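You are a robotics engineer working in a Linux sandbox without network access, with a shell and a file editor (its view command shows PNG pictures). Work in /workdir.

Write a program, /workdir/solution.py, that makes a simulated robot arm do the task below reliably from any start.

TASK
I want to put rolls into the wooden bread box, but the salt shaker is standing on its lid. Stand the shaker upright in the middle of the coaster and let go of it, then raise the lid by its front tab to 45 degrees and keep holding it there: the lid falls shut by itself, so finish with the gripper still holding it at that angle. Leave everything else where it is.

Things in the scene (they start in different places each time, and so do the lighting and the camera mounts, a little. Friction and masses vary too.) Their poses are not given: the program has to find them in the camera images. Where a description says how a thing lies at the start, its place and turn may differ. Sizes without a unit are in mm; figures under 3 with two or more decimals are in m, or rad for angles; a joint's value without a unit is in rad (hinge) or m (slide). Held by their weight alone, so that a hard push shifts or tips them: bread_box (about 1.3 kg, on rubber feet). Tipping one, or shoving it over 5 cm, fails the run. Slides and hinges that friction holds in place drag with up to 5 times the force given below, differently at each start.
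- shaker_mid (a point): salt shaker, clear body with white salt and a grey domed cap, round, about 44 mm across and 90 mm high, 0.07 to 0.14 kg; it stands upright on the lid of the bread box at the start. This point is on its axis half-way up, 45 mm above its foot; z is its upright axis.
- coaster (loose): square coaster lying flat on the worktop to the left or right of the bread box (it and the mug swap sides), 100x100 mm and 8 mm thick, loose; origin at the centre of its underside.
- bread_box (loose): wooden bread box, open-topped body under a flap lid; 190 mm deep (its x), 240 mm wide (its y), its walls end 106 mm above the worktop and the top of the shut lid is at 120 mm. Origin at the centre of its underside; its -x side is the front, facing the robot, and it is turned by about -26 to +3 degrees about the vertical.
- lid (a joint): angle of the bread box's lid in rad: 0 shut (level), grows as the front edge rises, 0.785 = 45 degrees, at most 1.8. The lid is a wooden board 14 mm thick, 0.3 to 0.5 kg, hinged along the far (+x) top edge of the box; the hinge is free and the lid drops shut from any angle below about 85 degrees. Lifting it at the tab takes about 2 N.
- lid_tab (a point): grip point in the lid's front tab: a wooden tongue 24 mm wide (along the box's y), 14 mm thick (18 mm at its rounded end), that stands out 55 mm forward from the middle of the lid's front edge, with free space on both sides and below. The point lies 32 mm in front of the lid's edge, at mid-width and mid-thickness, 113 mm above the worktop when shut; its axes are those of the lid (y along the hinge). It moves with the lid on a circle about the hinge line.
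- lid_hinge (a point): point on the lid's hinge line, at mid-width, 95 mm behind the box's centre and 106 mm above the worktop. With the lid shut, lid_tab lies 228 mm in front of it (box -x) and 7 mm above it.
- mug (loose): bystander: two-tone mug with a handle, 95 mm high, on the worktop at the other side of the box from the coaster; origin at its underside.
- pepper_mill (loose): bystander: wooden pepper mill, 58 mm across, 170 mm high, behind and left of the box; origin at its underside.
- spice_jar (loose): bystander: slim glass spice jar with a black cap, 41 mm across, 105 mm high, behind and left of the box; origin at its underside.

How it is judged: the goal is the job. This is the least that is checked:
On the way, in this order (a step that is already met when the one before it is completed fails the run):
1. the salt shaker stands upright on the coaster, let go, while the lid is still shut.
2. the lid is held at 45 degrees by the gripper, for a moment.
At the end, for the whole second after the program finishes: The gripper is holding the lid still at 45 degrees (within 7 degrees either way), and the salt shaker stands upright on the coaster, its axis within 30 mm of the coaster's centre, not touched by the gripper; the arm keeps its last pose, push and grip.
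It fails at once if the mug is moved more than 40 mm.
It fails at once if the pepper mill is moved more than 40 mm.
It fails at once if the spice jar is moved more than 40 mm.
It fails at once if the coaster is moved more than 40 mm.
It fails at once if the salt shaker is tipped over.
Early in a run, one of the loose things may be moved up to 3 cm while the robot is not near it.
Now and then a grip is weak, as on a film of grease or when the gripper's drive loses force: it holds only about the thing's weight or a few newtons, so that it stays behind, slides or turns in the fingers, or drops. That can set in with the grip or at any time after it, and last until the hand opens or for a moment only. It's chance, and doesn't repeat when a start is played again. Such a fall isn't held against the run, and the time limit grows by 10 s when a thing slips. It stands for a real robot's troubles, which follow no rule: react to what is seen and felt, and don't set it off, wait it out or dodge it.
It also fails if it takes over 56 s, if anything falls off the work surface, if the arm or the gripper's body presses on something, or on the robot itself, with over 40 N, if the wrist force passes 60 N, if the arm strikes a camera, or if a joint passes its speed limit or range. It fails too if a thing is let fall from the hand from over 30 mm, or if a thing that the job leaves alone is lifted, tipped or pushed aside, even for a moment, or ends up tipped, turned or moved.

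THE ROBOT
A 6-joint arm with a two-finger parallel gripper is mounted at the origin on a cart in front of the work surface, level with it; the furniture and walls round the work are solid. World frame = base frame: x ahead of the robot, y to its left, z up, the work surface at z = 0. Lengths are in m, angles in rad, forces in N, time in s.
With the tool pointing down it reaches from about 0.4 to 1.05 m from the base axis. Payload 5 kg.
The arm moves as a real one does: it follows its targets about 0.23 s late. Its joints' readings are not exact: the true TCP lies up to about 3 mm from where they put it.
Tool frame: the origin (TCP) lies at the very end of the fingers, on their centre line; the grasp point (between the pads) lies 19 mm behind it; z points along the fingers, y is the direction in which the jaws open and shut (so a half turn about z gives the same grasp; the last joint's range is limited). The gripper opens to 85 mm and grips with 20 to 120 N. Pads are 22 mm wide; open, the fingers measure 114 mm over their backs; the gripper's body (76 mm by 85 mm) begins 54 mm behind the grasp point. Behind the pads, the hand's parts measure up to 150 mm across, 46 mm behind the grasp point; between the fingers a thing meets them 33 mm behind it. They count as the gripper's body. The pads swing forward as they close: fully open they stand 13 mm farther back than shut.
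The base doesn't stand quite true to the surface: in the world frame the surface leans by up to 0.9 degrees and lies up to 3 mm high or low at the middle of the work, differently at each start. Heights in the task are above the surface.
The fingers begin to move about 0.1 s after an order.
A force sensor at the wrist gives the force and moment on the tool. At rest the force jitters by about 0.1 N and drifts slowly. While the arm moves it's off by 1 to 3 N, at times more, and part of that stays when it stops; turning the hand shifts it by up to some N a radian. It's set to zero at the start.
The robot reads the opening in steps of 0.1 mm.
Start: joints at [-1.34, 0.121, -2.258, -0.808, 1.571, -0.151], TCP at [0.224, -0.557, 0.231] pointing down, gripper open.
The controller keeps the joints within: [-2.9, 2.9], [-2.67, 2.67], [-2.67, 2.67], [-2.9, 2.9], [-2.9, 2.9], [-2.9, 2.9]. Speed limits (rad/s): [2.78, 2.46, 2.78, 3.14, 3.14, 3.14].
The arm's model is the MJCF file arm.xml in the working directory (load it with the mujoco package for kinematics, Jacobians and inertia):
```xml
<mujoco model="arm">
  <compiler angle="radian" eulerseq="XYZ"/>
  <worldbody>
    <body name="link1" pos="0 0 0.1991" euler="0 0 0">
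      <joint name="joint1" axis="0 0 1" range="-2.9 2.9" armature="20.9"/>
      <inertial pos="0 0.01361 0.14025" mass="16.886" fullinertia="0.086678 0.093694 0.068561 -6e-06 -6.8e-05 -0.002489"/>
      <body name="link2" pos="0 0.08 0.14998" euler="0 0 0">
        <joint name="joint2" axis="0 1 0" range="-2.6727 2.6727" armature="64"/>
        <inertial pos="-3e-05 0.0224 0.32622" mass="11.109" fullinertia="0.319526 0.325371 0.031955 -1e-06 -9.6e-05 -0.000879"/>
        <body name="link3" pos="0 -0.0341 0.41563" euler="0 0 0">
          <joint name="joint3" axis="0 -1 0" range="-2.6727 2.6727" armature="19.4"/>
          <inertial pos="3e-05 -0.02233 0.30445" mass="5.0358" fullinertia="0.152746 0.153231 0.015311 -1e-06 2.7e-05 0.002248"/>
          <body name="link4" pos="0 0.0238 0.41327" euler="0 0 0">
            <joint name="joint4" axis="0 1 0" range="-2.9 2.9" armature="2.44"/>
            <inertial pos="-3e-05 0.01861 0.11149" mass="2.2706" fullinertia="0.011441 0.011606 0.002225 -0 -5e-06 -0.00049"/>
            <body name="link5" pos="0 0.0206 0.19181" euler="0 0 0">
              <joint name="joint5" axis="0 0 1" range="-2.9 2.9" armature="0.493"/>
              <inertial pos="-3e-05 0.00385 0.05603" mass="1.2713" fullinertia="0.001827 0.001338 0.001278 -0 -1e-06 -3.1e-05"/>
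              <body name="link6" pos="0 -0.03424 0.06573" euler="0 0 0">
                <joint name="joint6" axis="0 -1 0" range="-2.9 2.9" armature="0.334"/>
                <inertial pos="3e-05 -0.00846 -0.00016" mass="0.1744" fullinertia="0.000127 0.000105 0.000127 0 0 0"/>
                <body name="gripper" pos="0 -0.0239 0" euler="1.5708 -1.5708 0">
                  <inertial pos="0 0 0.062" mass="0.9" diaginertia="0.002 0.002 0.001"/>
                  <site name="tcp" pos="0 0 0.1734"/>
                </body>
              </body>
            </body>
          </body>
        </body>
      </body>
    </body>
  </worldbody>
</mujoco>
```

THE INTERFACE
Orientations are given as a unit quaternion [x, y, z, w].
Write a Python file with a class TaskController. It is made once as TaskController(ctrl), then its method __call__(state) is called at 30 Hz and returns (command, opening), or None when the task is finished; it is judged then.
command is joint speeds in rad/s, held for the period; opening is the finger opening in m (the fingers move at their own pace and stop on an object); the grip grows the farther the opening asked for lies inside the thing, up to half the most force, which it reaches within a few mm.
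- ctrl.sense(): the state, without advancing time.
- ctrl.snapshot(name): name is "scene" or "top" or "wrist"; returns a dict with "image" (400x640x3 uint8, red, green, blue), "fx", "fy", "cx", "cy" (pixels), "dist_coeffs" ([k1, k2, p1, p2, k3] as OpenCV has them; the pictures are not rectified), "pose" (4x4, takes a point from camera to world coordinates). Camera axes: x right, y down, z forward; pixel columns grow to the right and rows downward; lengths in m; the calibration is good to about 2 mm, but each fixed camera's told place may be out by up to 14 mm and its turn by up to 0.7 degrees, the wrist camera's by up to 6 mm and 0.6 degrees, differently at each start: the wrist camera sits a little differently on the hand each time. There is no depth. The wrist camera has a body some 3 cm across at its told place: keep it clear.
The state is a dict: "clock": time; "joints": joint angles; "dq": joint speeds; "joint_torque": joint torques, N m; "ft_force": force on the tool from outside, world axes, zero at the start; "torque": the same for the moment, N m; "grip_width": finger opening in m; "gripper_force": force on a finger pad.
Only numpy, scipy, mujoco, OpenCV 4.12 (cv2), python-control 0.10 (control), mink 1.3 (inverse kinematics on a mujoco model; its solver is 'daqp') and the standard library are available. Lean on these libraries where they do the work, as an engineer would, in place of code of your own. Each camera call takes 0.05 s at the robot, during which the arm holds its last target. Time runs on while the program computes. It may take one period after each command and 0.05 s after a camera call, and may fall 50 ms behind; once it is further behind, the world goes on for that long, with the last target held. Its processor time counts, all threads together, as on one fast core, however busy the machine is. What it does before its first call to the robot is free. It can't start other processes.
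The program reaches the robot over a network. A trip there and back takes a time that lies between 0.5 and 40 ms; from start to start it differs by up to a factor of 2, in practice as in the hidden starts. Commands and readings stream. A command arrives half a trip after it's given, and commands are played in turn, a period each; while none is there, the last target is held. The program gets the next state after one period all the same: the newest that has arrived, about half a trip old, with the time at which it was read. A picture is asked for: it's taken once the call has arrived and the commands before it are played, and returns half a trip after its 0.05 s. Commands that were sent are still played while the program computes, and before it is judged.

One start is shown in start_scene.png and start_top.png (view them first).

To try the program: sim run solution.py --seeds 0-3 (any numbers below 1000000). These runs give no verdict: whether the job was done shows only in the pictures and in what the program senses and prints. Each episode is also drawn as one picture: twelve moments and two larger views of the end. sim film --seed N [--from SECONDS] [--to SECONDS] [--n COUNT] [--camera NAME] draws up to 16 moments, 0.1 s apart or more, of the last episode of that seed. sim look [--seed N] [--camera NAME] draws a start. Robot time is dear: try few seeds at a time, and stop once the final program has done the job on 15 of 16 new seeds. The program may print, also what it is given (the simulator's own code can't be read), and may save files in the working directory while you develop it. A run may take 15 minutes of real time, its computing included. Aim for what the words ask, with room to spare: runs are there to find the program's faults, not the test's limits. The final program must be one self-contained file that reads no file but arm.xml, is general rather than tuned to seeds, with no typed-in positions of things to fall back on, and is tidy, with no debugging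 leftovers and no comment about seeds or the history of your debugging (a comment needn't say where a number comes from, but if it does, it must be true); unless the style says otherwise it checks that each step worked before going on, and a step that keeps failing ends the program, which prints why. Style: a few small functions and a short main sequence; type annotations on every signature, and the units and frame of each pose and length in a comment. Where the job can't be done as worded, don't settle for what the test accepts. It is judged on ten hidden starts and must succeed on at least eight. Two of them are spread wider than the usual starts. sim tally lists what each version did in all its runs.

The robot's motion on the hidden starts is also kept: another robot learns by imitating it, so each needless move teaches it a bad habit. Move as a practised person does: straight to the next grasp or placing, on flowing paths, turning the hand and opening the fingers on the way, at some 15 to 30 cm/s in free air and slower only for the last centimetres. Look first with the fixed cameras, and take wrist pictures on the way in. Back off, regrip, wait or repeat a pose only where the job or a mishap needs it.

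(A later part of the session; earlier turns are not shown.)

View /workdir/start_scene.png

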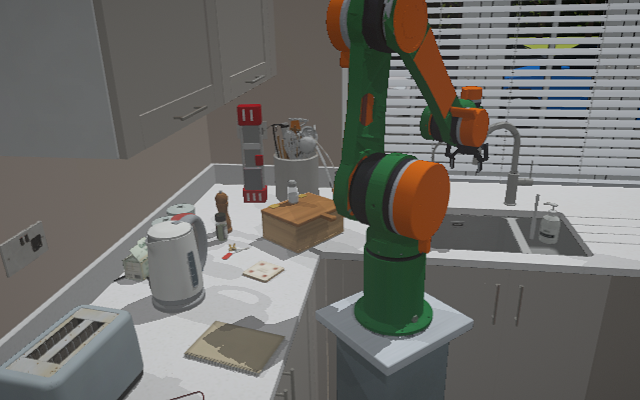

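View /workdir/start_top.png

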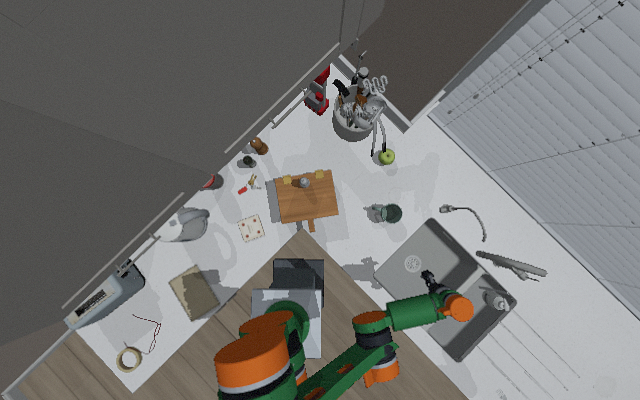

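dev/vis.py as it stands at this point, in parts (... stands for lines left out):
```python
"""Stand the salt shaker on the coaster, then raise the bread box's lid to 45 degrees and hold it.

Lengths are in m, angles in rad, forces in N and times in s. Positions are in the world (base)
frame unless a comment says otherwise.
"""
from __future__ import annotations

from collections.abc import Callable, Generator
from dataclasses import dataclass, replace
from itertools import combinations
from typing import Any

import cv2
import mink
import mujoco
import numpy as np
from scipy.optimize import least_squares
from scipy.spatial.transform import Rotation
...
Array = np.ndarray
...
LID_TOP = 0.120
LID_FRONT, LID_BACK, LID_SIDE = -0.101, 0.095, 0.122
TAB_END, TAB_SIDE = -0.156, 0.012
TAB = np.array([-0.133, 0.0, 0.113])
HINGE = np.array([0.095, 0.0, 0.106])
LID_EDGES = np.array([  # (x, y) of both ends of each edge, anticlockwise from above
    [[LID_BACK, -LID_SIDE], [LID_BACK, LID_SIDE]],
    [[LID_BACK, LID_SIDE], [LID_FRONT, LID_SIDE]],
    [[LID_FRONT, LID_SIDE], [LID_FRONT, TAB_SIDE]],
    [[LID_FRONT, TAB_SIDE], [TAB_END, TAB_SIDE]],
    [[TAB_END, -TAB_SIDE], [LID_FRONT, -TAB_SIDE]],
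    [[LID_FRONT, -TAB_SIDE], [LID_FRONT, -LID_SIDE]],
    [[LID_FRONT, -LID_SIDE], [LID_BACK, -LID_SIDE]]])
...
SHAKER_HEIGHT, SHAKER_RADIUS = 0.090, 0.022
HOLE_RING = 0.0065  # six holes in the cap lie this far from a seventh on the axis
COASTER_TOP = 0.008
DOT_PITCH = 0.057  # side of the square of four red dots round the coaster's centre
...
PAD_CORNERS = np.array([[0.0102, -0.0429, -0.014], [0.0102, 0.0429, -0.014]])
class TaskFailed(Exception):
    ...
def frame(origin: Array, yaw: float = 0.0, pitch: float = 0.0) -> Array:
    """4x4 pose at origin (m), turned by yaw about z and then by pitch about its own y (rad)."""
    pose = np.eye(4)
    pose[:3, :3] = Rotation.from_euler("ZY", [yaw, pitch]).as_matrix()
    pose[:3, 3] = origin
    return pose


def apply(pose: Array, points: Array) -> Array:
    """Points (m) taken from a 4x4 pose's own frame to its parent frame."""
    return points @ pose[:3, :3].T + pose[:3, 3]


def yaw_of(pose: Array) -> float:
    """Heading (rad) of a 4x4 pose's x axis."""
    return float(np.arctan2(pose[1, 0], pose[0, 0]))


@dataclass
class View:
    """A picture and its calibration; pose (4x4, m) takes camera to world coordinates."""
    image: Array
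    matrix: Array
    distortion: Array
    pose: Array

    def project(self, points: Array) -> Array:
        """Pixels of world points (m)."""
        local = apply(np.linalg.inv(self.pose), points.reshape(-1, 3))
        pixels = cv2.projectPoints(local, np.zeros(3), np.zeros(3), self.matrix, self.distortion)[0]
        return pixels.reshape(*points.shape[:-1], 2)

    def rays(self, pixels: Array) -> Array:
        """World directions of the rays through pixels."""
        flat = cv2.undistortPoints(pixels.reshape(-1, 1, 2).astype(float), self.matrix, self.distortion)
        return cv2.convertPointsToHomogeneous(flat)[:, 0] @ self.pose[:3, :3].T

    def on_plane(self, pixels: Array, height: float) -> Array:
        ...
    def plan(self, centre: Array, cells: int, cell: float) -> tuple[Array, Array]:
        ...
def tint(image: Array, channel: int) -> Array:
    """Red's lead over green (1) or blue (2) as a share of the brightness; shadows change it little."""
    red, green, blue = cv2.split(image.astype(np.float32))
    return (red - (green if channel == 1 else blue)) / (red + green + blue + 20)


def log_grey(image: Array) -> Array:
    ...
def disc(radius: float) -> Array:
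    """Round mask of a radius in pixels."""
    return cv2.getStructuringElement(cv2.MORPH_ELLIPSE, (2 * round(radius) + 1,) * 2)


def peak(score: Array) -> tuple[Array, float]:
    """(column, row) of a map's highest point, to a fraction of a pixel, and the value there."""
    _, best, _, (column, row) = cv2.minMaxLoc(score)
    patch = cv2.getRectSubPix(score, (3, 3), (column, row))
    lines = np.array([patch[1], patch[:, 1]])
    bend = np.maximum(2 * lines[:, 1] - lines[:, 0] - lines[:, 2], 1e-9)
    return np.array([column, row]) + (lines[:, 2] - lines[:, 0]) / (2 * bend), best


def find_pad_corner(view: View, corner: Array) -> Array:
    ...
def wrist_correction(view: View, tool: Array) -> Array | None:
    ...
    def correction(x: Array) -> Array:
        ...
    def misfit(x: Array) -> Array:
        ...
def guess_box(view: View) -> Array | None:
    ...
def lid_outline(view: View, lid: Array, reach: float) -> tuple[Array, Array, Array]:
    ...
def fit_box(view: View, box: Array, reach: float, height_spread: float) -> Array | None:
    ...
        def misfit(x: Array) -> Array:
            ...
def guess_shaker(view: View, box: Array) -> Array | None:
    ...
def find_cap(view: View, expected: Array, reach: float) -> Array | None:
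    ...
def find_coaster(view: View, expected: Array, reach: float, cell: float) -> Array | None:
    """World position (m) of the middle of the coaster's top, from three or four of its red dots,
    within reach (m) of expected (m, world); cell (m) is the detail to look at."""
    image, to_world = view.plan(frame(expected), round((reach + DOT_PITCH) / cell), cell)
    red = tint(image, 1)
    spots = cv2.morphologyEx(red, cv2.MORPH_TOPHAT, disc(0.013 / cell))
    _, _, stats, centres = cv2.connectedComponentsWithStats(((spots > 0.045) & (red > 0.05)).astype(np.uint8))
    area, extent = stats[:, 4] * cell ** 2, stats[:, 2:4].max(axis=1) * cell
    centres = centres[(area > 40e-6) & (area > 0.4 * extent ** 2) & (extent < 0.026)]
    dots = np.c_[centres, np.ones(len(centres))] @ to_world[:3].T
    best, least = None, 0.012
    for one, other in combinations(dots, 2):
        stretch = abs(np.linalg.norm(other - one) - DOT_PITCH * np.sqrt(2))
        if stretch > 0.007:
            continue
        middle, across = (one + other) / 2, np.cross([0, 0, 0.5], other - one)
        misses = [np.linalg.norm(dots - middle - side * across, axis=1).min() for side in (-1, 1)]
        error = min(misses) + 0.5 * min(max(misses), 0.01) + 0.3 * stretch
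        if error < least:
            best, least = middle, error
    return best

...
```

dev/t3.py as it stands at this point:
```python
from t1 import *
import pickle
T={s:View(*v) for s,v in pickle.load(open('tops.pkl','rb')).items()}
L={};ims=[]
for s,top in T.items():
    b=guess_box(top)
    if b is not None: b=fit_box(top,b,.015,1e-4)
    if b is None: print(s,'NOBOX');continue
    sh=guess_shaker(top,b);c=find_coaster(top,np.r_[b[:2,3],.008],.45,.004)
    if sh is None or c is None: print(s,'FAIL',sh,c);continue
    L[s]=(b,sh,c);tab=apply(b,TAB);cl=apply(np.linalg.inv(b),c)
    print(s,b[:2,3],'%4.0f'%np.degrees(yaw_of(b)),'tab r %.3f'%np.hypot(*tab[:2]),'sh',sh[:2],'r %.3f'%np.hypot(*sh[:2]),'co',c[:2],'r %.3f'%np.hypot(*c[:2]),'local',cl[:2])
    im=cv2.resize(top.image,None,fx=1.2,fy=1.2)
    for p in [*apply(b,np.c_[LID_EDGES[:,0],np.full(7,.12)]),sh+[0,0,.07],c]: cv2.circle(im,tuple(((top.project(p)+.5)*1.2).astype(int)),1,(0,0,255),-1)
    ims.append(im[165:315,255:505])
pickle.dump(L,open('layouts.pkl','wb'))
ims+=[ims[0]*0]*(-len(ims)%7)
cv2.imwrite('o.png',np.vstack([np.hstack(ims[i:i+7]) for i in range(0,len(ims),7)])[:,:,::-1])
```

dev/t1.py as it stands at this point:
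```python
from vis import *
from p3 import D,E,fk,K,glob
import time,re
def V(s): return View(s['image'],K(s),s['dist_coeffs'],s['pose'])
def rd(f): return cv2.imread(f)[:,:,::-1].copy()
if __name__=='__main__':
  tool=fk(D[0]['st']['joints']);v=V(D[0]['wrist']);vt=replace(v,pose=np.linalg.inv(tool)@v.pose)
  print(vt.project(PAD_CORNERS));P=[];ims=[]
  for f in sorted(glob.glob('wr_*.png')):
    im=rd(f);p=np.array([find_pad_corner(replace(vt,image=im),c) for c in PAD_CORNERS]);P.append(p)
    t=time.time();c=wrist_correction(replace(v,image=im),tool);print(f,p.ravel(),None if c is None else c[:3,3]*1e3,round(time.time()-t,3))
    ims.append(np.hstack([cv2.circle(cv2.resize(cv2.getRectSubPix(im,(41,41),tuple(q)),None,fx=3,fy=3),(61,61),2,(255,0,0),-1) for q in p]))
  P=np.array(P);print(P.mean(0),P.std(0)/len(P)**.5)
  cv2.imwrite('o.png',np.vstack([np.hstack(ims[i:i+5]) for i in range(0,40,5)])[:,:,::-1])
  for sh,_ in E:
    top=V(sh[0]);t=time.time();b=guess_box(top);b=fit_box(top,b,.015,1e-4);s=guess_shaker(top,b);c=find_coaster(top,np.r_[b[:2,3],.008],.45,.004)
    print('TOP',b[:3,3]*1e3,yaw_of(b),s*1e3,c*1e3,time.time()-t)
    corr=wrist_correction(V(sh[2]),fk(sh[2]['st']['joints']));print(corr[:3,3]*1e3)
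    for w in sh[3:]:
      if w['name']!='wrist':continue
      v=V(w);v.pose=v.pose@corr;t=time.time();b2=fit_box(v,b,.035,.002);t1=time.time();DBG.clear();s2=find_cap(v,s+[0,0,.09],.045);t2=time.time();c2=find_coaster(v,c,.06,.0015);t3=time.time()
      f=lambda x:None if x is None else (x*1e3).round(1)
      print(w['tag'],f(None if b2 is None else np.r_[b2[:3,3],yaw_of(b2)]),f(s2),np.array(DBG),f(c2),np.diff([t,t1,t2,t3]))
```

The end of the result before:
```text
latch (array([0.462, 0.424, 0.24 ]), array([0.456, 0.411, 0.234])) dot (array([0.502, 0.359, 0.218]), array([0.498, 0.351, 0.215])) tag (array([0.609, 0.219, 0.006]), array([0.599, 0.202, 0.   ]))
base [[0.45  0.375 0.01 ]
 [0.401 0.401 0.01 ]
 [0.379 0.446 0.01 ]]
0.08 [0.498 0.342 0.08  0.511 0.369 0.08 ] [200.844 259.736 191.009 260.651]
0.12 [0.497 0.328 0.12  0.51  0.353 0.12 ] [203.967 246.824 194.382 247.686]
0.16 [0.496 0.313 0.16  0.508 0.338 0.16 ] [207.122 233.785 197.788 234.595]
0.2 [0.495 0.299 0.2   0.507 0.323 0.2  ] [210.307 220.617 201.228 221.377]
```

```bash
cd /workdir; cat > solution.py <<'E'
"""Stand the salt shaker on the coaster, then raise the bread box's lid to 45 degrees and hold it.

Lengths are in m, angles in rad, forces in N and times in s. Positions and 4x4 poses are in the
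world (base) frame unless a comment says otherwise. A "hand pose" is [x, y, z, yaw, tilt]: the TCP,
the heading of the hand's camera side, and how far the hand leans from upright towards that side.
"""
from collections.abc import Callable, Generator
from dataclasses import dataclass, replace
from itertools import combinations
from typing import Any

import cv2
import mink
import mujoco
import numpy as np
from scipy.optimize import least_squares
from scipy.spatial.transform import Rotation

Array = np.ndarray
Command = tuple[Array, float]  # joint speeds (rad/s), finger opening (m)
Steps = Generator[Command, None, Any]  # one command a period

# Bread box, m in its own frame: origin under its centre, x towards the hinge, z up.
LID_TOP = 0.120
LID_FRONT, LID_BACK, LID_SIDE = -0.101, 0.095, 0.122
TAB_END, TAB_SIDE = -0.156, 0.012
TAB = np.array([-0.133, 0.0, 0.113])
HINGE = np.array([0.095, 0.0, 0.106])
LID_OUTLINE = np.array([  # (x, y) corners, anticlockwise from above
    [LID_BACK, -LID_SIDE], [LID_BACK, LID_SIDE], [LID_FRONT, LID_SIDE], [LID_FRONT, TAB_SIDE],
    [TAB_END, TAB_SIDE], [TAB_END, -TAB_SIDE], [LID_FRONT, -TAB_SIDE], [LID_FRONT, -LID_SIDE]])
LID_GOAL = np.radians(45)

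# Shaker and coaster, m.
SHAKER_HEIGHT, SHAKER_RADIUS = 0.090, 0.022
HOLE_RING = 0.0065  # six holes in the cap lie this far from a seventh on the axis
SHAKER_GRIP = 0.064  # height of the grasp point above the foot
COASTER_TOP = 0.008
DOT_PITCH = 0.057  # side of the square of four red dots round the coaster's centre

# Hand, m in the tool frame.
GRASP_POINT = np.array([0.0, 0.0, -0.019])
PAD_CORNERS = np.array([[0.0102, -0.0429, -0.014], [0.0102, 0.0429, -0.014]])  # open, camera side
HAND_OUTLINE = np.array([[x, y, 0.0] for a, b in ((0.02, 0.072), (0.045, 0.043))
                         for x in (-a, a) for y in (-b, 0.0, b)])  # knuckles and body
WIDE_OPEN, RELEASE_OPEN, TAB_OPEN = 0.085, 0.062, 0.052

# Motion.
PERIOD = 1 / 30
LAG = 0.23  # s that the arm runs behind its targets
SPEED, TURN_RATE = 0.2, 0.9  # means over a free move, m/s and rad/s
UPRIGHT_REACH = 0.472  # m from the base axis; nearer in, the elbow's range needs the hand to lean out
UP = np.array([0.0, 0.0, 1.0])
TRIES = 4


class TaskFailed(Exception):
    """The job cannot go on; the message says why."""


class Mishap(Exception):
    """A step went wrong but may be tried again; the message says how."""


# ------------------------------------------------------------------ geometry

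def frame(origin: Array, yaw: float = 0.0, pitch: float = 0.0) -> Array:
    """4x4 pose at origin (m), turned by yaw about z and then by pitch about its own y (rad)."""
    pose = np.eye(4)
    pose[:3, :3] = Rotation.from_euler("ZY", [yaw, pitch]).as_matrix()
    pose[:3, 3] = origin
    return pose


def apply(pose: Array, points: Array) -> Array:
    """Points (m) taken from a 4x4 pose's own frame to its parent frame."""
    return points @ pose[:3, :3].T + pose[:3, 3]


def yaw_of(pose: Array) -> float:
    """Heading (rad) of a 4x4 pose's x axis."""
    return float(np.arctan2(pose[1, 0], pose[0, 0]))


def tool_frame(hand: Array) -> Array:
    """4x4 world pose of the tool at a hand pose."""
    return frame(hand[:3], hand[3], hand[4]) @ np.diag([1.0, -1.0, -1.0, 1.0])


def grasp_at(point: Array, yaw: float, tilt: float) -> Array:
    """Hand pose that has the grasp point at point (m, world)."""
    return np.r_[apply(tool_frame(np.r_[point, yaw, tilt]), -GRASP_POINT), yaw, tilt]


def raised(hand: Array, height: float) -> Array:
    """Hand pose moved straight up by height (m)."""
    return hand + np.r_[height * UP, 0, 0]


def lid_frame(box: Array, angle: float) -> Array:
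    """4x4 world pose of the lid opened by angle (rad); shut, it is the box's pose."""
    return box @ frame(HINGE, pitch=angle) @ frame(-HINGE)


def least_tilt(point: Array, yaw: float) -> float:
    """Lean (rad) that lets the arm reach point (m, world) with the hand heading yaw."""
    shortfall = max(UPRIGHT_REACH - np.hypot(*point[:2]), 0.0)
    outward = max(np.cos(yaw - np.arctan2(point[1], point[0])), 0.3)
    return float(shortfall / (0.28 * outward))  # the wrist gains about 0.28 m of room a radian


def gap_to_box(box: Array, points: Array) -> float:
    """Least level distance (m) from world points to the lid and its tab; negative over them."""
    local = np.atleast_2d(apply(np.linalg.inv(box), points))
    outline = LID_OUTLINE.astype(np.float32)
    return min(-cv2.pointPolygonTest(outline, (x, y), True) for x, y, _ in local)


def placing_attitude(box: Array, coaster: Array) -> tuple[float, float]:
    """Yaw and tilt (rad) for setting the shaker down at coaster (m, world) clear of the box.

    The hand prefers to head outwards, but no farther left than straight ahead, which keeps its
    camera away from what stands along the left wall."""
    preferred = min(np.arctan2(coaster[1], coaster[0]), 0.0)

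    def cost(yaw: float) -> float:
        tilt = least_tilt(coaster, yaw)
        gap = gap_to_box(box, apply(frame(coaster, yaw), HAND_OUTLINE + [0.07 * tilt, 0, 0]))
        return abs(yaw - preferred) + 5 * tilt ** 2 + 100 * max(0.025 - gap, 0.0)

    yaw = min(preferred + np.radians(np.arange(-80, 50, 5)), key=cost)
    return yaw, least_tilt(coaster, yaw)


# ------------------------------------------------------------------ seeing

@dataclass
class View:
    """A picture and its calibration; pose (4x4, m) takes camera to world coordinates."""
    image: Array
    matrix: Array
    distortion: Array
    pose: Array

    def project(self, points: Array) -> Array:
        """Pixels of world points (m)."""
        local = apply(np.linalg.inv(self.pose), points.reshape(-1, 3))
        pixels = cv2.projectPoints(local, np.zeros(3), np.zeros(3), self.matrix, self.distortion)[0]
        return pixels.reshape(*points.shape[:-1], 2)

    def rays(self, pixels: Array) -> Array:
        """World directions of the rays through pixels."""
        flat = cv2.undistortPoints(pixels.reshape(-1, 1, 2), self.matrix, self.distortion)
        return cv2.convertPointsToHomogeneous(flat)[:, 0] @ self.pose[:3, :3].T

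    def at_height(self, point: Array, height: float) -> Array:
        """World point (m) at a height (m) on the line of sight through point (m, world)."""
        eye = self.pose[:3, 3]
        return eye + (point - eye) * (height - eye[2]) / (point[2] - eye[2])

    def plan(self, centre: Array, half: float, cell: float) -> tuple[Array, Array]:
        """RGB map of the xy plane of the 4x4 world pose centre, out to half (m) in cells of side
        cell (m), and the 3x3 matrix that takes its (column, row, 1) to world points (m)."""
        cells = round(half / cell)
        to_world = centre @ [[cell, 0, -cells * cell], [0, cell, -cells * cell], [0, 0, 0], [0, 0, 1]]
        to_camera = np.linalg.inv(self.pose)[:3] @ to_world
        maps = cv2.initUndistortRectifyMap(self.matrix, self.distortion, np.linalg.inv(to_camera),
                                           np.eye(3), (2 * cells + 1,) * 2, cv2.CV_32FC1)
        return cv2.remap(self.image, *maps, cv2.INTER_LINEAR), to_world[:3]


def tint(image: Array, channel: int) -> Array:
    """Red's lead over green (1) or blue (2) as a share of the brightness; shadows change it little."""
    channels = cv2.split(image.astype(np.float32))
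    return (channels[0] - channels[channel]) / (sum(channels) + 20)


def log_grey(image: Array) -> Array:
    """Logarithm of the brightness, in which contrast depends little on the light."""
    return np.log(cv2.cvtColor(image.astype(np.float32), cv2.COLOR_RGB2GRAY) + 15)


def disc(radius: float) -> Array:
    """Round mask of a radius in pixels."""
    return cv2.getStructuringElement(cv2.MORPH_ELLIPSE, (2 * round(radius) + 1,) * 2)


def peak(score: Array) -> tuple[Array, float]:
    """(column, row) of a map's highest point, to a fraction of a pixel, and the value there."""
    _, best, _, place = cv2.minMaxLoc(score)
    patch = cv2.getRectSubPix(score, (3, 3), place)
    before, middle, after = np.array([patch[1], patch[:, 1]]).T
    return place + (after - before) / (2 * np.maximum(2 * middle - before - after, 1e-9)), best


def find_pad_corner(view: View, corner: Array) -> Array:
    """Pixel of the dark pad's corner at corner (m, tool), in a view posed in the tool frame."""
    reach, size = 24, 61  # pixels
    outward = 1 if corner[1] > 0 else -1
    expected = view.project(corner)
    grey = log_grey(cv2.getRectSubPix(view.image, (2 * reach + size,) * 2, tuple(expected)))
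    score = 1.0
    for edge, order, sign in (([0, 0.006 * outward, 0], (0, 1), -1), ([-0.016, 0, 0], (1, 0), -outward)):
        line = view.project(corner + np.outer(np.linspace(0.2, 1, 40), edge)) - expected + size // 2
        kernel = np.histogram2d(line[:, 1], line[:, 0], size, [[-0.5, size - 0.5]] * 2)[0]
        slope = np.clip(sign * cv2.Sobel(grey, -1, *order), 0, None)
        score = score * cv2.matchTemplate(np.sqrt(slope), kernel.astype(np.float32), cv2.TM_CCORR)
    return expected + peak(score)[0] - reach


def mount_error(view: View) -> Array | None:
    """4x4 pose (m) of the true wrist camera in the told one, from where the wide-open pads show
    in a view posed in the tool frame."""
    pixels = np.array([find_pad_corner(view, corner) for corner in PAD_CORNERS])

    def error(x: Array) -> Array:
        pose = frame(0.003 * x[:3])  # x is in units of the usual error: 3 mm and 5 mrad
        pose[:3, :3] = Rotation.from_rotvec(0.005 * x[3:]).as_matrix()
        return pose

    def misfit(x: Array) -> Array:
        seen = replace(view, pose=view.pose @ error(x)).project(PAD_CORNERS)
        return np.r_[(seen - pixels).ravel() / 0.5, x]

    fit = least_squares(misfit, np.zeros(6), method="lm")
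    return error(fit.x) if fit.cost < 12 else None


def guess_box(view: View) -> Array | None:
    """Rough 4x4 world pose of the box in the top view: the wooden patch of the lid's size."""
    cell = 0.004
    image, to_world = view.plan(frame(np.r_[view.pose[:2, 3], LID_TOP]), 0.55, cell)
    wood = tint(image, 2)
    for threshold in (0.14, 0.11, 0.085):  # glare pales the wood
        mask = cv2.morphologyEx(cv2.inRange(wood, threshold, 0.45), cv2.MORPH_OPEN, disc(1))
        cv2.fillPoly(mask, cv2.findContours(mask, cv2.RETR_EXTERNAL, cv2.CHAIN_APPROX_SIMPLE)[0], 255)
        boards = cv2.morphologyEx(mask, cv2.MORPH_OPEN, disc(0.022 / cell))
        for outline in cv2.findContours(boards, cv2.RETR_EXTERNAL, cv2.CHAIN_APPROX_SIMPLE)[0]:
            centre, sides, degrees = cv2.minAreaRect(outline)
            if np.allclose(np.sort(sides) * cell, [LID_BACK - LID_FRONT, 2 * LID_SIDE], atol=0.022):
                depthwise = np.radians(degrees + (90 if sides[0] > sides[1] else 0))
                return frame(to_world @ [*centre, 1] - LID_TOP * UP, np.arctan(np.tan(depthwise)))
    return None


def lid_edges(view: View, lid: Array, reach: float) -> tuple[Array, Array, Array]:
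    """Where the wood ends, within reach (m) of the outline of the lid at the 4x4 world pose lid.

    Returns points of the outline (m) and its outward normals, both in the lid's frame, and how
    far out (m) from each point the edge is seen."""
    points, normals = [], []
    for start, end in zip(LID_OUTLINE, np.roll(LID_OUTLINE, -1, axis=0)):
        length = np.linalg.norm(end - start)
        along = (end - start) / length
        for distance in np.arange(0.007, length - 0.006, 0.006):
            points.append([*(start + distance * along), LID_TOP])
            normals.append([along[1], -along[0], 0.0])
    points, normals = np.array(points), np.array(normals)
    eye = apply(np.linalg.inv(lid), view.pose[:3, 3])
    offsets = np.linspace(-reach, reach, 41)
    pixels = view.project(apply(lid, points[:, None] + offsets[:, None] * normals[:, None]))
    wood = tint(cv2.remap(view.image, pixels.astype(np.float32), None, cv2.INTER_LINEAR), 2)
    fall = cv2.filter2D(wood, -1, np.array([[1.0, 1, 1, 0, -1, -1, -1]]))
    cut, rows = 5 + np.argmax(fall[:, 5:-5], axis=1), np.arange(len(points))
    inside, outside = wood[rows, cut - 5], wood[rows, cut + 5]
    good = ((inside > 0.08) & (outside < 0.65 * inside)
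            & (np.sum((eye - points) * normals, axis=1) < 0.02)  # no side wall shows beyond the edge
            & np.all((pixels > 0) & (pixels < view.image.shape[1::-1]), axis=(1, 2)))
    return points[good], normals[good], offsets[cut[good]]


def fit_box(view: View, box: Array, reaches: tuple[float, ...], spread: float) -> Array | None:
    """4x4 world pose of the shut box fitted to the lid's edges, searched for within each of
    reaches (m) in turn, starting from the pose box; its height may change by about spread (m)."""
    eye, height = view.pose[:3, 3], box[2, 3]

    def misfit(x: Array) -> Array:
        seen = eye + rays * (x[2] + LID_TOP - eye[2]) / rays[:, 2:] - x[:3]
        local = seen @ cv2.Rodrigues(x[3] * UP)[0]
        return np.r_[np.sum((local - points) * normals, axis=1) / 0.001, (x[2] - height) / spread]

    for reach in reaches:
        points, normals, offsets = lid_edges(view, box, reach)
        if min(np.count_nonzero(normals[:, 0]), np.count_nonzero(normals[:, 1])) < 8:
            return None
        rays = apply(box, points + offsets[:, None] * normals) - eye
        fit = least_squares(misfit, np.r_[box[:3, 3], yaw_of(box)], loss="soft_l1",
                            x_scale=[1, 1, 1, 10], ftol=1e-3)
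        box = frame(fit.x[:3], fit.x[3])
    return box if np.median(np.abs(fit.fun)) < 2 else None


def guess_shaker(view: View, box: Array) -> Array | None:
    """Rough world position (m) of the shaker's foot in the top view: the grey patch on the lid."""
    cell, half = 0.002, 0.14
    image, to_world = view.plan(box @ frame(LID_TOP * UP), half, cell)
    x, y = np.meshgrid(*[np.linspace(-half, half, len(image))] * 2)
    on_lid = np.minimum(np.minimum(x - LID_FRONT, LID_BACK - x), LID_SIDE - np.abs(y)) > 0.004
    wood = tint(image, 2)
    grey = (on_lid & (wood < 0.5 * np.median(wood[on_lid]))).astype(np.float32)
    mask = disc(SHAKER_RADIUS / cell)
    centre, share = peak(cv2.filter2D(grey, -1, mask / mask.sum()))
    seen = to_world @ [*centre, 1]
    return view.at_height(seen, seen[2] + SHAKER_HEIGHT / 2) - SHAKER_HEIGHT / 2 * UP if share > 0.4 else None


def find_shaker(view: View, foot: Array, reach: float) -> Array | None:
    """World position (m) of the upright shaker's foot, by the seven holes in its cap; it is looked
    for on the level of foot (m, world) and within reach (m) of it."""
    cell = 0.0005
    ring = HOLE_RING / cell
    image, to_world = view.plan(frame(foot + SHAKER_HEIGHT * UP), reach + HOLE_RING, cell)
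    dark = cv2.morphologyEx(cv2.GaussianBlur(log_grey(image), (0, 0), 1), cv2.MORPH_BLACKHAT, disc(4))
    dark = cv2.GaussianBlur(np.sqrt(np.maximum(dark, 0)), (0, 0), 1) * (np.abs(tint(image, 2)) < 0.1)
    edge = round(ring)
    size = len(dark) - 2 * edge
    score = np.zeros((size, size), np.float32)
    for turn in np.radians(np.arange(0, 60, 7.5)):
        holes = ring * np.exp(1j * (turn + np.pi / 3 * np.arange(6)))
        gaps = np.outer(holes * np.exp(1j * np.pi / 6), [1, 1 / np.sqrt(3)]).ravel()
        on, off = ([dark[edge + round(p.imag):, edge + round(p.real):][:size, :size] for p in places]
                   for places in (np.r_[holes, 0], gaps))
        score = np.maximum(score, (np.mean(on, axis=0) + np.min(on, axis=0)) / 2 - np.mean(off, axis=0))
    centre, contrast = peak(score)
    return to_world @ [*(centre + edge), 1] - SHAKER_HEIGHT * UP if contrast > 0.1 else None


def find_coaster(view: View, expected: Array, reach: float, cell: float) -> Array | None:
    """World position (m) of the middle of the coaster's top, from three or four of its red dots,
    within reach (m) of expected (m, world); cell (m) is the finest detail to look at."""
    image, to_world = view.plan(frame(expected), reach + DOT_PITCH, cell)
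    red = tint(image, 1)
    spots = (cv2.morphologyEx(red, cv2.MORPH_TOPHAT, disc(0.013 / cell)) > 0.035) & (red > 0.04)
    _, _, stats, centres = cv2.connectedComponentsWithStats(spots.astype(np.uint8))
    area, extent = stats[:, 4] * cell ** 2, stats[:, 2:4].max(axis=1) * cell
    centres = centres[(area > 60e-6) & (area > 0.45 * extent ** 2) & (extent < 0.026)]
    dots = np.c_[centres, np.ones(len(centres))] @ to_world.T
    best, least = None, 0.011
    for one, other in combinations(dots, 2):
        stretch = abs(np.linalg.norm(other - one) - DOT_PITCH * np.sqrt(2))
        if stretch < 0.007:
            middle, across = (one + other) / 2, np.cross(UP / 2, other - one)
            misses = [np.linalg.norm(dots - middle - side * across, axis=1).min() for side in (-1, 1)]
            error = min(misses) + 0.5 * min(max(misses), 0.012) + 0.3 * stretch
            if error < least:
                best, least = middle, error
    return best


@dataclass
class Scene:
    """Where the things were last seen, in the world frame (m)."""
    box: Array  # 4x4 pose
    shaker: Array  # middle of its foot
    coaster: Array  # middle of its top


# ------------------------------------------------------------------ the robot

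@dataclass
class Stroke:
    """One smooth movement; path takes the share done (0 to 1) to a change of hand pose."""
    path: Callable[[float], Array]
    duration: float  # s
    elapsed: float = 0.0  # s

    @property
    def left(self) -> float:
        """Time (s) until it ends."""
        return max(self.duration - self.elapsed, 0.0)

    def offset(self) -> Array:
        """Change of hand pose so far; it starts and ends at rest."""
        share = 1 - self.left / self.duration
        return self.path(share ** 2 * (3 - 2 * share))


class Robot:
    """The arm and its cameras. Strokes that overlap in time add up, so that corners are rounded
    and corrections are made without stopping."""

    def __init__(self, ctrl: Any) -> None:
        model = mujoco.MjModel.from_xml_path("arm.xml")
        self.ctrl = ctrl
        self.target, self.actual = mink.Configuration(model), mink.Configuration(model)
        self.task = mink.FrameTask("tcp", "site", position_cost=1.0, orientation_cost=0.2)
        self.limits = [mink.ConfigurationLimit(model, min_distance_from_limits=0.012),
                       mink.VelocityLimit(model, {f"joint{i}": 1.8 for i in range(1, 7)})]
        self.state = ctrl.sense()
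        self.target.update(self.state["joints"])
        self.opening = WIDE_OPEN
        self.mount = np.eye(4)  # pose of the true wrist camera in the told one
        self.wrist = np.eye(4)  # pose of the told wrist camera in the tool frame
        self.strokes: list[Stroke] = []
        self.origin = self.hand()  # hand pose that the strokes start from

    def tool(self) -> Array:
        """Measured 4x4 world pose of the tool."""
        self.actual.update(self.state["joints"])
        return self.actual.get_transform_frame_to_world("tcp", "site").as_matrix()

    def hand(self) -> Array:
        """Measured hand pose."""
        tool = self.tool()
        return np.r_[tool[:3, 3], np.arctan2(tool[0, 1], -tool[1, 1]), np.arctan2(-tool[2, 0], -tool[2, 2])]

    def aim(self) -> Array:
        """Hand pose being commanded now."""
        return self.origin + sum(stroke.offset() for stroke in self.strokes)

    def goal(self) -> Array:
        """Hand pose at which the strokes under way will end."""
        return self.origin + sum(stroke.path(1.0) for stroke in self.strokes)

    def move(self, hand: Array, least: float) -> Stroke:
        """Start a straight stroke that brings the goal to a hand pose, taking at least least (s)."""
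        change = hand - self.goal()
        duration = max(least, np.linalg.norm(change[:3]) / SPEED, np.abs(change[3:]).max() / TURN_RATE)
        self.strokes.append(Stroke(lambda share: share * change, duration))
        return self.strokes[-1]

    def shift(self, change: Array, least: float) -> Stroke:
        """Start a stroke that moves the goal by change (m, world), taking at least least (s)."""
        return self.move(self.goal() + np.r_[change, 0, 0], least)

    def halt(self) -> None:
        """Drop all strokes and stay where the arm is."""
        self.origin, self.strokes = self.hand(), []

    def step(self) -> Command:
        """Advance the strokes by one period."""
        for stroke in self.strokes:
            stroke.elapsed += PERIOD
        self.origin = self.origin + sum(stroke.path(1.0) for stroke in self.strokes if not stroke.left)
        self.strokes = [stroke for stroke in self.strokes if stroke.left]
        self.task.set_target(mink.SE3.from_matrix(tool_frame(self.aim())))
        speeds = mink.solve_ik(self.target, [self.task], PERIOD, "daqp", damping=1e-6, limits=self.limits)
        self.target.integrate_inplace(speeds, PERIOD)
        return speeds, self.opening

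    def follow(self, stroke: Stroke, left: float = 0.0) -> Steps:
        """Run until stroke has at most left (s) to go."""
        while stroke.left > left:
            yield self.step()

    def run(self, duration: float) -> Steps:
        """Run for duration (s)."""
        for _ in range(round(duration / PERIOD)):
            yield self.step()

    def grip(self, width: float) -> Steps:
        """Close on a thing about width (m) across; returns the opening (m) at which it is held."""
        self.opening = width - 0.014
        widths = []
        while len(widths) < 45:
            yield self.step()
            widths.append(self.state["grip_width"])
            if len(widths) > 8 and widths[-3] - widths[-1] < 0.0003:
                break
        if abs(widths[-1] - width) > 0.007:
            raise Mishap(f"the fingers stopped at {1000 * widths[-1]:.0f} mm")
        return widths[-1]

    def release(self, opening: float) -> Steps:
        """Open to opening (m), and run until the fingers are most of the way there."""
        self.opening = opening
        for _ in range(30):
            yield self.step()
            if self.state["grip_width"] > opening - 0.012:
                break

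    def look(self, name: str = "wrist") -> View:
        """Picture from a camera."""
        shot = self.ctrl.snapshot(name)
        matrix = np.array([[shot["fx"], 0, shot["cx"]], [0, shot["fy"], shot["cy"]], [0, 0, 1]])
        pose = shot["pose"] @ self.mount if name == "wrist" else shot["pose"]
        return View(shot["image"], matrix, np.asarray(shot["dist_coeffs"]), pose)

    def calibrate(self) -> None:
        """Find how the wrist camera sits on the hand, with the arm at rest and the fingers open."""
        view = self.look()
        self.wrist = np.linalg.inv(self.tool()) @ view.pose
        mount = mount_error(replace(view, pose=self.wrist))
        if mount is None:
            print("The pads were not made out; the wrist camera's told mount is used.")
        else:
            self.mount, self.wrist = mount, self.wrist @ mount

    def tool_in(self, view: View) -> Array:
        """4x4 world pose that the tool had when a wrist view was taken."""
        return view.pose @ np.linalg.inv(self.wrist)


# ------------------------------------------------------------------ the job

def survey(robot: Robot) -> Scene:
    """Find the box, the shaker and the coaster with the top camera."""
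    for _ in range(TRIES):
        view = robot.look("top")
        box = guess_box(view)
        if box is None:
            continue
        fitted = fit_box(view, box, (0.022,), 1e-4)
        box = box if fitted is None else fitted
        shaker = guess_shaker(view, box)
        coaster = find_coaster(view, np.r_[box[:2, 3], COASTER_TOP], 0.6, 0.004)
        if shaker is not None and coaster is not None:
            return Scene(box, shaker, coaster)
    raise TaskFailed("the top camera does not show the box, the shaker on it and the coaster")


def see_box(view: View, scene: Scene) -> bool:
    """Update the box's pose from a wrist view; returns whether it showed."""
    box = fit_box(view, scene.box, (0.05, 0.015, 0.006), 0.002)
    if box is not None:
        scene.box = box
    return box is not None


def see_coaster(view: View, scene: Scene) -> bool:
    """Update the coaster's position from a wrist view; returns whether it showed."""
    coaster = find_coaster(view, scene.coaster, 0.06, 0.0015)
    if coaster is not None:
        scene.coaster = coaster
    return coaster is not None


def see_shaker(view: View, scene: Scene, reach: float) -> bool:
    """Update the shaker's position from a wrist view, within reach (m); returns whether it showed."""
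    shaker = find_shaker(view, scene.shaker, reach)
    if shaker is not None:
        scene.shaker = shaker
    return shaker is not None


def reach_shaker(robot: Robot, scene: Scene, yaw: float, tilt: float) -> Steps:
    """Bring the open fingers round the shaker, correcting from wrist pictures on the way in."""
    def grasp() -> Array:
        return grasp_at(scene.shaker + SHAKER_GRIP * UP, yaw, tilt)

    robot.opening = WIDE_OPEN
    hover = 0.062  # m above the grasp: the fingertips pass over the cap
    flight = robot.move(raised(grasp(), hover), 0.6)
    for left in (0.5, 0.25, 0.0, 0.0):
        yield from robot.follow(flight, left)
        view = robot.look()
        if see_box(view, scene) and scene.shaker[2] > LID_TOP / 2:
            scene.shaker[2] = scene.box[2, 3] + LID_TOP
        see_coaster(view, scene)
        if see_shaker(view, scene, 0.055):
            break
        yield from robot.run(0.0 if left else 0.3)
    else:
        raise Mishap("the wrist camera does not show the shaker standing")
    yield from robot.follow(robot.move(raised(grasp(), hover), 0.5), 0.3)
    descent = robot.move(grasp(), 0.9)
    yield from robot.follow(descent, 0.55)
    see_shaker(robot.look(), scene, 0.035)
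    yield from robot.follow(robot.move(grasp(), 0.5))


def sag(robot: Robot, view: View, cap: Array) -> float:
    """How far (m) the shaker's cap has sunk from where it was gripped, at cap (m, tool frame)."""
    expected = apply(robot.tool_in(view), cap)
    for depth in (0.0, 0.012, 0.024):
        foot = find_shaker(view, expected - (SHAKER_HEIGHT + depth) * UP, 0.015)
        if foot is not None:
            ray = foot + SHAKER_HEIGHT * UP - view.pose[:3, 3]
            along = np.linalg.lstsq(np.c_[-UP, -ray], view.pose[:3, 3] - expected, rcond=None)[0]
            return float(along[0])
    return np.inf


def lift_shaker(robot: Robot, scene: Scene) -> Steps:
    """Grip the shaker and lift it clear of the lid; returns its cap (m, tool frame) and width (m)."""
    width = yield from robot.grip(2 * SHAKER_RADIUS - 0.003)
    view = robot.look()
    see_shaker(view, scene, 0.015)
    cap = apply(np.linalg.inv(robot.tool_in(view)), scene.shaker + SHAKER_HEIGHT * UP)
    height = 0.024 + scene.box[2, 3] + LID_TOP - scene.shaker[2]
    yield from robot.follow(robot.shift(height * UP, 0.4))
    if sag(robot, robot.look(), cap) > 0.005:
        raise Mishap("the shaker did not come up with the hand")
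    return cap, width


def carry_shaker(robot: Robot, scene: Scene, cap: Array, width: float) -> Steps:
    """Carry the shaker, its cap at cap (m, tool frame) and gripped at width (m), to the coaster
    and lower it until it stands."""
    tilt = robot.goal()[4]
    yaw, _ = placing_attitude(scene.box, scene.coaster)
    place = np.r_[apply(tool_frame(np.r_[scene.coaster + SHAKER_HEIGHT * UP, yaw, tilt]), -cap), yaw, tilt]
    flight = robot.move(np.r_[place[:2], robot.goal()[2], yaw, tilt], 0.9)
    looks, descent, forces, sunk = [0.0, 0.3, 0.6], None, [], 0.0
    while descent is None or descent.left:
        yield robot.step()
        forces.append(robot.state["ft_force"][2])
        if robot.state["grip_width"] < width - 0.008:
            raise Mishap("the shaker slipped out of the fingers")
        if looks and flight.left <= looks[-1]:
            looks.pop()
            view, before = robot.look(), scene.coaster
            if see_coaster(view, scene):
                robot.shift(scene.coaster - before, 0.5)
                looks.clear()
        if descent is None and (flight.left < 0.25 or gap_to_box(scene.box, robot.aim()[:3]) > 0.09):
            descent = robot.shift((place[2] + 0.008 - robot.goal()[2]) * UP, max(flight.left + 0.5, 1.0))
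    yield from touch_down(robot, float(np.median(forces[-15:])))
    scene.shaker = apply(robot.tool(), cap) - SHAKER_HEIGHT * UP


def touch_down(robot: Robot, rest: float) -> Steps:
    """Creep down until the upward force has risen from rest (N)."""
    creep = 0.015  # m/s
    for _ in range(round(0.025 / creep / PERIOD)):
        robot.origin = raised(robot.origin, -creep * PERIOD)
        yield robot.step()
        if robot.state["ft_force"][2] > rest + 3.5:
            robot.halt()
            return
    raise Mishap("the shaker did not meet the coaster")


def leave_shaker(robot: Robot, scene: Scene) -> Steps:
    """Let go, rise clear, and check that the shaker stands in the middle of the coaster."""
    yield from robot.release(RELEASE_OPEN)
    rise = robot.shift((scene.box[2, 3] + LID_TOP + 0.03 - robot.goal()[2]) * UP, 0.7)
    yield from robot.follow(rise, 0.3)
    view = robot.look()
    see_coaster(view, scene)
    if not see_shaker(view, scene, 0.025):
        raise Mishap("the shaker is not standing where it was let go")
    if np.linalg.norm((scene.shaker - scene.coaster)[:2]) > 0.018:
        raise Mishap("the shaker stands off the coaster's middle")


def move_shaker(robot: Robot, scene: Scene) -> Steps:
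    """Take the shaker from where it stands to the coaster."""
    yaw, tilt = placing_attitude(scene.box, scene.coaster)
    yield from reach_shaker(robot, scene, (robot.goal()[3] + yaw) / 2, tilt)
    cap, width = yield from lift_shaker(robot, scene)
    yield from carry_shaker(robot, scene, cap, width)
    yield from leave_shaker(robot, scene)


def reach_tab(robot: Robot, scene: Scene) -> Steps:
    """Bring the open fingers astride the tab, correcting from wrist pictures on the way in."""
    def grasp() -> Array:
        tab, yaw = apply(scene.box, TAB), yaw_of(scene.box)
        return grasp_at(tab, yaw, least_tilt(tab, yaw))

    hover = 0.056  # m above the grasp: the fingertips pass over the lid
    flight = robot.move(raised(grasp(), hover), 1.0)
    yield from robot.follow(flight, 0.6)
    robot.opening = TAB_OPEN
    for left in (0.3, 0.0, 0.0):
        yield from robot.follow(flight, left)
        if see_box(robot.look(), scene):
            break
        yield from robot.run(0.0 if left else 0.3)
    else:
        raise Mishap("the wrist camera does not show the shut lid")
    yield from robot.follow(robot.move(raised(grasp(), hover), 0.3), 0.2)
    descent = robot.move(grasp(), 0.8)
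    yield from robot.follow(descent, 0.55)
    see_box(robot.look(), scene)
    yield from robot.follow(robot.move(grasp(), 0.5))


def swing_lid(robot: Robot, scene: Scene, angle: float, width: float) -> Steps:
    """Turn the hand about the hinge by angle (rad), with the tab gripped at width (m)."""
    start = robot.goal()
    tcp = apply(np.linalg.inv(scene.box), start[:3])

    def path(share: float) -> Array:
        return np.r_[apply(lid_frame(scene.box, share * angle), tcp) - start[:3], 0, share * angle]

    robot.strokes.append(Stroke(path, 1.8))
    for _ in range(round((1.8 + 2 * LAG) / PERIOD)):
        yield robot.step()
        if robot.state["grip_width"] < width - 0.005:
            raise Mishap("the tab slipped out of the fingers")


def raise_lid(robot: Robot, scene: Scene) -> Steps:
    """Grip the tab and swing the lid up to its goal."""
    yield from reach_tab(robot, scene)
    width = yield from robot.grip(2 * TAB_SIDE)
    robot.look()
    yield from swing_lid(robot, scene, LID_GOAL, width)
    robot.look()


def job(robot: Robot) -> Steps:
    """The main sequence."""
    scene = survey(robot)
    robot.calibrate()
    yield from move_shaker(robot, scene)
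    yield from raise_lid(robot, scene)


class TaskController:
    """Plays the job one control period at a time."""

    def __init__(self, ctrl: Any) -> None:
        cv2.setNumThreads(1)
        self.robot = Robot(ctrl)
        self.steps = job(self.robot)

    def __call__(self, state: dict[str, Any]) -> Command | None:
        self.robot.state = state
        try:
            return next(self.steps, None)
        except (TaskFailed, Mishap) as failure:
            print(f"Stopped: {failure}.")
            return None
E
cat > dev/logger.py <<'E'

import pickle as _pk, time as _tm, functools as _ft
_TC=TaskController
_EV=[]
_now=[0.]
def _wrap(n):
    f=globals()[n]
    def g(*a,**k):
        r=f(*a,**k)
        x=r
        if isinstance(r,np.ndarray): x=(np.r_[r[:3,3],yaw_of(r)] if r.shape==(4,4) else r)*1e3;x=x.round(1)
        _EV.append((round(_now[0],2),n,x));return r
    globals()[n]=g
for _n in ('fit_box','guess_shaker','find_shaker','find_coaster','sag','mount_error','placing_attitude','lid_sag'):
    if _n in globals(): _wrap(_n)
class _C:
    def __init__(s,c): s.c=c;s.shots=[]
    def sense(s): return s.c.sense()
    def snapshot(s,n):
        d=s.c.snapshot(n);s.shots.append(dict(d,name=n,t=_now[0]));return d
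class TaskController(_TC):
    def __init__(s,c):
        s.c=_C(c);s.log=[];super().__init__(s.c)
    def __call__(s,st):
        _now[0]=st['clock'];r=super().__call__(st)
        g=s.steps;names=[]
        while g is not None and getattr(g,'gi_frame',None): names.append(g.gi_code.co_name);g=g.gi_yieldfrom
        s.log.append(dict(st,aim=s.robot.aim(),hand=s.robot.hand(),op=s.robot.opening,ph='/'.join(names[1:])))
        if r is None:
            f='dev/r_%d.pkl'%(_tm.time()*1000%1e9);print(f)
            _pk.dump(dict(shots=s.c.shots,log=s.log,ev=_EV,mount=s.robot.mount,wrist=s.robot.wrist),open(f,'wb'))
        return r
E
cat > dev/go.sh <<'E'
cd /workdir; cat solution.py dev/logger.py > dev/logged.py; sim run dev/logged.py --seeds $1
E
cd dev; sed -i 's/^from vis import \*/import sys;sys.path.insert(0,"..")\nfrom solution import */' t1.py; cat > t3.py <<'E'
from t1 import *
import pickle
T={s:View(*v) for s,v in pickle.load(open('tops.pkl','rb')).items()}
L0=pickle.load(open('layouts.pkl','rb'));L={}
class R:
    def look(s,n): return top
for s,top in T.items():
    t=time.time()
    try: sc=survey(R())
    except TaskFailed as e: print(s,e);continue
    t=time.time()-t
    L[s]=(sc.box,sc.shaker,sc.coaster);t1=time.time();y,tl=placing_attitude(sc.box,sc.coaster);t1=time.time()-t1
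    g=gap_to_box(sc.box,apply(frame(sc.coaster,y),HAND_OUTLINE))
    d=[np.abs(a-b).max() for a,b in zip(L[s],L0.get(s,L[s]))]
    print(s,fit_box(top,guess_box(top),(.022,),1e-4) is not None,np.array(d),sc.shaker[:2],sc.coaster[:2],np.degrees([yaw_of(sc.box),y,tl]).round(),round(g,3),round(t,3),round(t1,3))
pickle.dump(L,open('layouts2.pkl','wb'))
E
python t3.py
```

```text
3 True [0.001 0.    0.   ] [ 0.554 -0.25 ] [ 0.455 -0.41 ] [-27. -42.   0.] 0.042 0.041 0.002
4 True [0.002 0.    0.001] [0.517 0.006] [0.403 0.258] [-15.   0.   0.] 0.115 0.02 0.002
5 True [0.    0.001 0.001] [ 0.597 -0.195] [ 0.555 -0.422] [-33. -62.   0.] 0.024 0.023 0.003
6 True [0.003 0.    0.001] [ 0.559 -0.078] [ 0.46  -0.321] [-22. -85.   0.] 0.025 0.017 0.002
7 True [0.001 0.001 0.001] [ 0.583 -0.21 ] [0.389 0.19 ] [-48.   0.   9.] 0.196 0.017 0.002
8 True [0.002 0.001 0.001] [ 0.576 -0.133] [ 0.48  -0.522] [-10. -47.   0.] 0.283 0.016 0.002
9 True [0. 0. 0.] [ 0.602 -0.063] [ 0.389 -0.304] [ -3. -38.   0.] 0.026 0.018 0.002
10 True [0.003 0.    0.001] [ 0.584 -0.175] [0.466 0.113] [-13.   0.   0.] 0.134 0.017 0.002
11 True [0.001 0.    0.   ] [ 0.548 -0.236] [0.512 0.076] [-49.   0.   0.] 0.076 0.019 0.003
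12 True [0.001 0.    0.001] [ 0.625 -0.053] [0.392 0.232] [-30.   0.   4.] 0.21 0.016 0.002
13 True [0.002 0.    0.001] [ 0.515 -0.196] [0.51  0.159] [-8.  0.  0.] 0.168 0.019 0.003
14 True [0.001 0.    0.   ] [ 0.586 -0.118] [0.378 0.256] [9. 0. 4.] 0.202 0.02 0.003
15 True [0.002 0.    0.   ] [ 0.54  -0.134] [0.407 0.162] [-41.   0.   7.] 0.061 0.022 0.003
16 True [0.003 0.    0.   ] [ 0.558 -0.314] [0.453 0.199] [-17.   0.   0.] 0.239 0.02 0.003
17 True [0.009 0.    0.   ] [0.548 0.003] [0.396 0.156] [-2.  0. 10.] 0.06 0.017 0.002
18 True [0.001 0.001 0.   ] [0.602 0.044] [0.413 0.13 ] [-19.   0.   8.] 0.034 0.017 0.004
19 True [0.001 0.    0.   ] [ 0.662 -0.188] [0.427 0.251] [-48.   0.   0.] 0.267 0.017 0.004
20 True [0. 0. 0.] [ 0.556 -0.168] [ 0.436 -0.457] [  4. -46.   0.] 0.15 0.021 0.004
21 True [0.001 0.    0.   ] [ 0.674 -0.11 ] [ 0.475 -0.515] [-28. -47.   0.] 0.206 0.023 0.003
22 True [0.001 0.    0.   ] [ 0.609 -0.235] [0.463 0.033] [-7.  0.  2.] 0.098 0.027 0.002
23 True [0.    0.    0.001] [ 0.583 -0.076] [0.422 0.08 ] [-36. -10.   9.] 0.028 0.015 0.002
24 True [0. 0. 0.] [ 0.567 -0.218] [ 0.497 -0.482] [-37. -44.   0.] 0.031 0.021 0.003
25 True [0.001 0.    0.001] [ 0.539 -0.21 ] [ 0.397 -0.453] [-12. -84.   0.] 0.025 0.021 0.003
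26 True [0.001 0.    0.   ] [ 0.452 -0.296] [0.52 0.08] [-36.   0.   0.] 0.131 0.023 0.004
27 True [0.001 0.    0.   ] [ 0.568 -0.163] [0.448 0.05 ] [-2.  0.  4.] 0.054 0.02 0.002
28 True [0. 0. 0.] [ 0.509 -0.244] [0.489 0.072] [-35.   0.   0.] 0.065 0.017 0.002
29 True [0.007 0.    0.   ] [ 0.539 -0.148] [0.422 0.121] [0. 0. 7.] 0.05 0.018 0.002
30 True [0.001 0.    0.001] [ 0.556 -0.198] [ 0.512 -0.45 ] [-26. -41.   0.] 0.033 0.016 0.002
31 True [0.001 0.001 0.   ] [ 0.496 -0.214] [0.496 0.02 ] [-29.  10.   0.] 0.028 0.02 0.002
32 True [0.    0.    0.001] [ 0.481 -0.158] [ 0.579 -0.339] [-36. -40.   0.] 0.024 0.018 0.002
33 True [0.002 0.    0.   ] [ 0.593 -0.164] [0.437 0.191] [-9.  0.  0.] 0.115 0.024 0.002
34 True [0.005 0.    0.   ] [ 0.631 -0.174] [ 0.492 -0.4  ] [ -5. -39.   0.] 0.077 0.016 0.003
35 True [0.01  0.001 0.001] [ 0.508 -0.24 ] [ 0.442 -0.484] [ -1. -48.   0.] 0.053 0.02 0.003
36 True [0.003 0.    0.001] [ 0.582 -0.166] [0.432 0.136] [-18.   0.   4.] 0.046 0.024 0.004
37 True [0.    0.001 0.   ] [ 0.599 -0.123] [ 0.559 -0.427] [ -8. -37.   0.] 0.052 0.021 0.003
38 True [0. 0. 0.] [ 0.558 -0.277] [0.449 0.234] [-16.   0.   0.] 0.289 0.028 0.003
39 True [0.003 0.    0.   ] [ 0.628 -0.046] [ 0.446 -0.32 ] [-11. -36.   0.] 0.084 0.023 0.004
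40 True [0.001 0.    0.001] [ 0.628 -0.109] [ 0.483 -0.502] [-33. -46.   0.] 0.171 0.018 0.003
41 True [0. 0. 0.] [ 0.533 -0.023] [0.379 0.25 ] [19.  0.  4.] 0.169 0.023 0.003
42 True [0.005 0.001 0.   ] [ 0.617 -0.175] [ 0.434 -0.423] [-22. -44.   0.] 0.091 0.022 0.001
43 True [0.    0.    0.001] [ 0.586 -0.177] [ 0.57  -0.371] [ -4. -33.   0.] 0.072 0.018 0.003
44 True [0.001 0.    0.   ] [ 0.535 -0.25 ] [ 0.529 -0.464] [  4. -41.   0.] 0.026 0.022 0.004
45 True [0.    0.001 0.001] [ 0.542 -0.193] [0.406 0.197] [-14.   0.   5.] 0.257 0.017 0.002
46 True [0.003 0.    0.001] [ 0.502 -0.335] [ 0.461 -0.456] [ -33. -115.    0.] 0.029 0.021 0.003
47 True [0.001 0.    0.   ] [ 0.65  -0.108] [0.415 0.236] [9. 0. 0.] 0.094 0.023 0.004
48 True [0.001 0.    0.   ] [ 0.536 -0.121] [ 0.416 -0.469] [-13. -48.   0.] 0.19 0.02 0.003
49 True [0.003 0.    0.001] [ 0.605 -0.14 ] [0.418 0.242] [-14.   0.   0.] 0.139 0.021 0.003
50 True [0. 0. 0.] [ 0.575 -0.206] [0.477 0.13 ] [-6.  0.  0.] 0.06 0.021 0.003
51 True [0.003 0.    0.001] [ 0.613 -0.144] [0.434 0.098] [-30.   0.   6.] 0.04 0.019 0.002
52 True [0.001 0.    0.001] [ 0.602 -0.087] [0.477 0.187] [-33.   0.   0.] 0.115 0.024 0.004
53 True [0.002 0.    0.   ] [ 0.515 -0.148] [ 0.522 -0.432] [  9. -40.   0.] 0.026 0.018 0.001
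54 True [0.001 0.    0.001] [ 0.485 -0.292] [0.404 0.127] [-41.   0.  10.] 0.176 0.02 0.003
55 True [0. 0. 0.] [ 0.646 -0.208] [ 0.435 -0.406] [ -8. -43.   0.] 0.08 0.019 0.002
56 True [0.001 0.    0.001] [ 0.612 -0.108] [ 0.533 -0.358] [  3. -49.   0.] 0.024 0.017 0.002
57 True [0. 0. 0.] [ 0.606 -0.071] [ 0.486 -0.485] [ -9. -45.   0.] 0.184 0.015 0.002
58 True [0.001 0.    0.   ] [ 0.618 -0.21 ] [ 0.453 -0.36 ] [-43. -43.   0.] 0.025 0.017 0.002
59 True [0.001 0.    0.   ] [ 0.501 -0.175] [0.438 0.135] [-34.   0.   3.] 0.093 0.021 0.003
60 True [0. 0. 0.] [ 0.486 -0.411] [0.404 0.202] [-26.   0.   5.] 0.287 0.022 0.003
61 True [0. 0. 0.] [ 0.504 -0.192] [0.462 0.156] [-17.   0.   0.] 0.166 0.021 0.003
62 True [0.    0.    0.001] [ 0.589 -0.144] [0.385 0.238] [-8.  0.  5.] 0.254 0.021 0.004
63 True [0.001 0.    0.   ] [ 0.565 -0.098] [ 0.415 -0.328] [-10. -38.   0.] 0.102 0.019 0.002
64 True [0.001 0.    0.   ] [ 0.609 -0.134] [0.515 0.093] [-8.  0.  0.] 0.042 0.019 0.002
65 True [0.001 0.    0.001] [ 0.489 -0.157] [ 0.495 -0.382] [ -4. -38.   0.] 0.036 0.018 0.003
66 True [0.002 0.    0.001] [ 0.5   -0.199] [ 0.428 -0.425] [-36. -85.   0.] 0.023 0.019 0.003
67 True [0. 0. 0.] [ 0.552 -0.026] [ 0.463 -0.445] [-25. -44.   0.] 0.147 0.02 0.002
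68 True [0.001 0.    0.   ] [ 0.61  -0.067] [ 0.446 -0.456] [ -3. -46.   0.] 0.185 0.02 0.001
69 True [0.002 0.    0.   ] [ 0.6   -0.029] [0.409 0.155] [20.  0.  8.] 0.088 0.022 0.003
70 True [0.001 0.    0.   ] [ 0.517 -0.273] [ 0.439 -0.501] [-12. -49.   0.] 0.081 0.02 0.002
```

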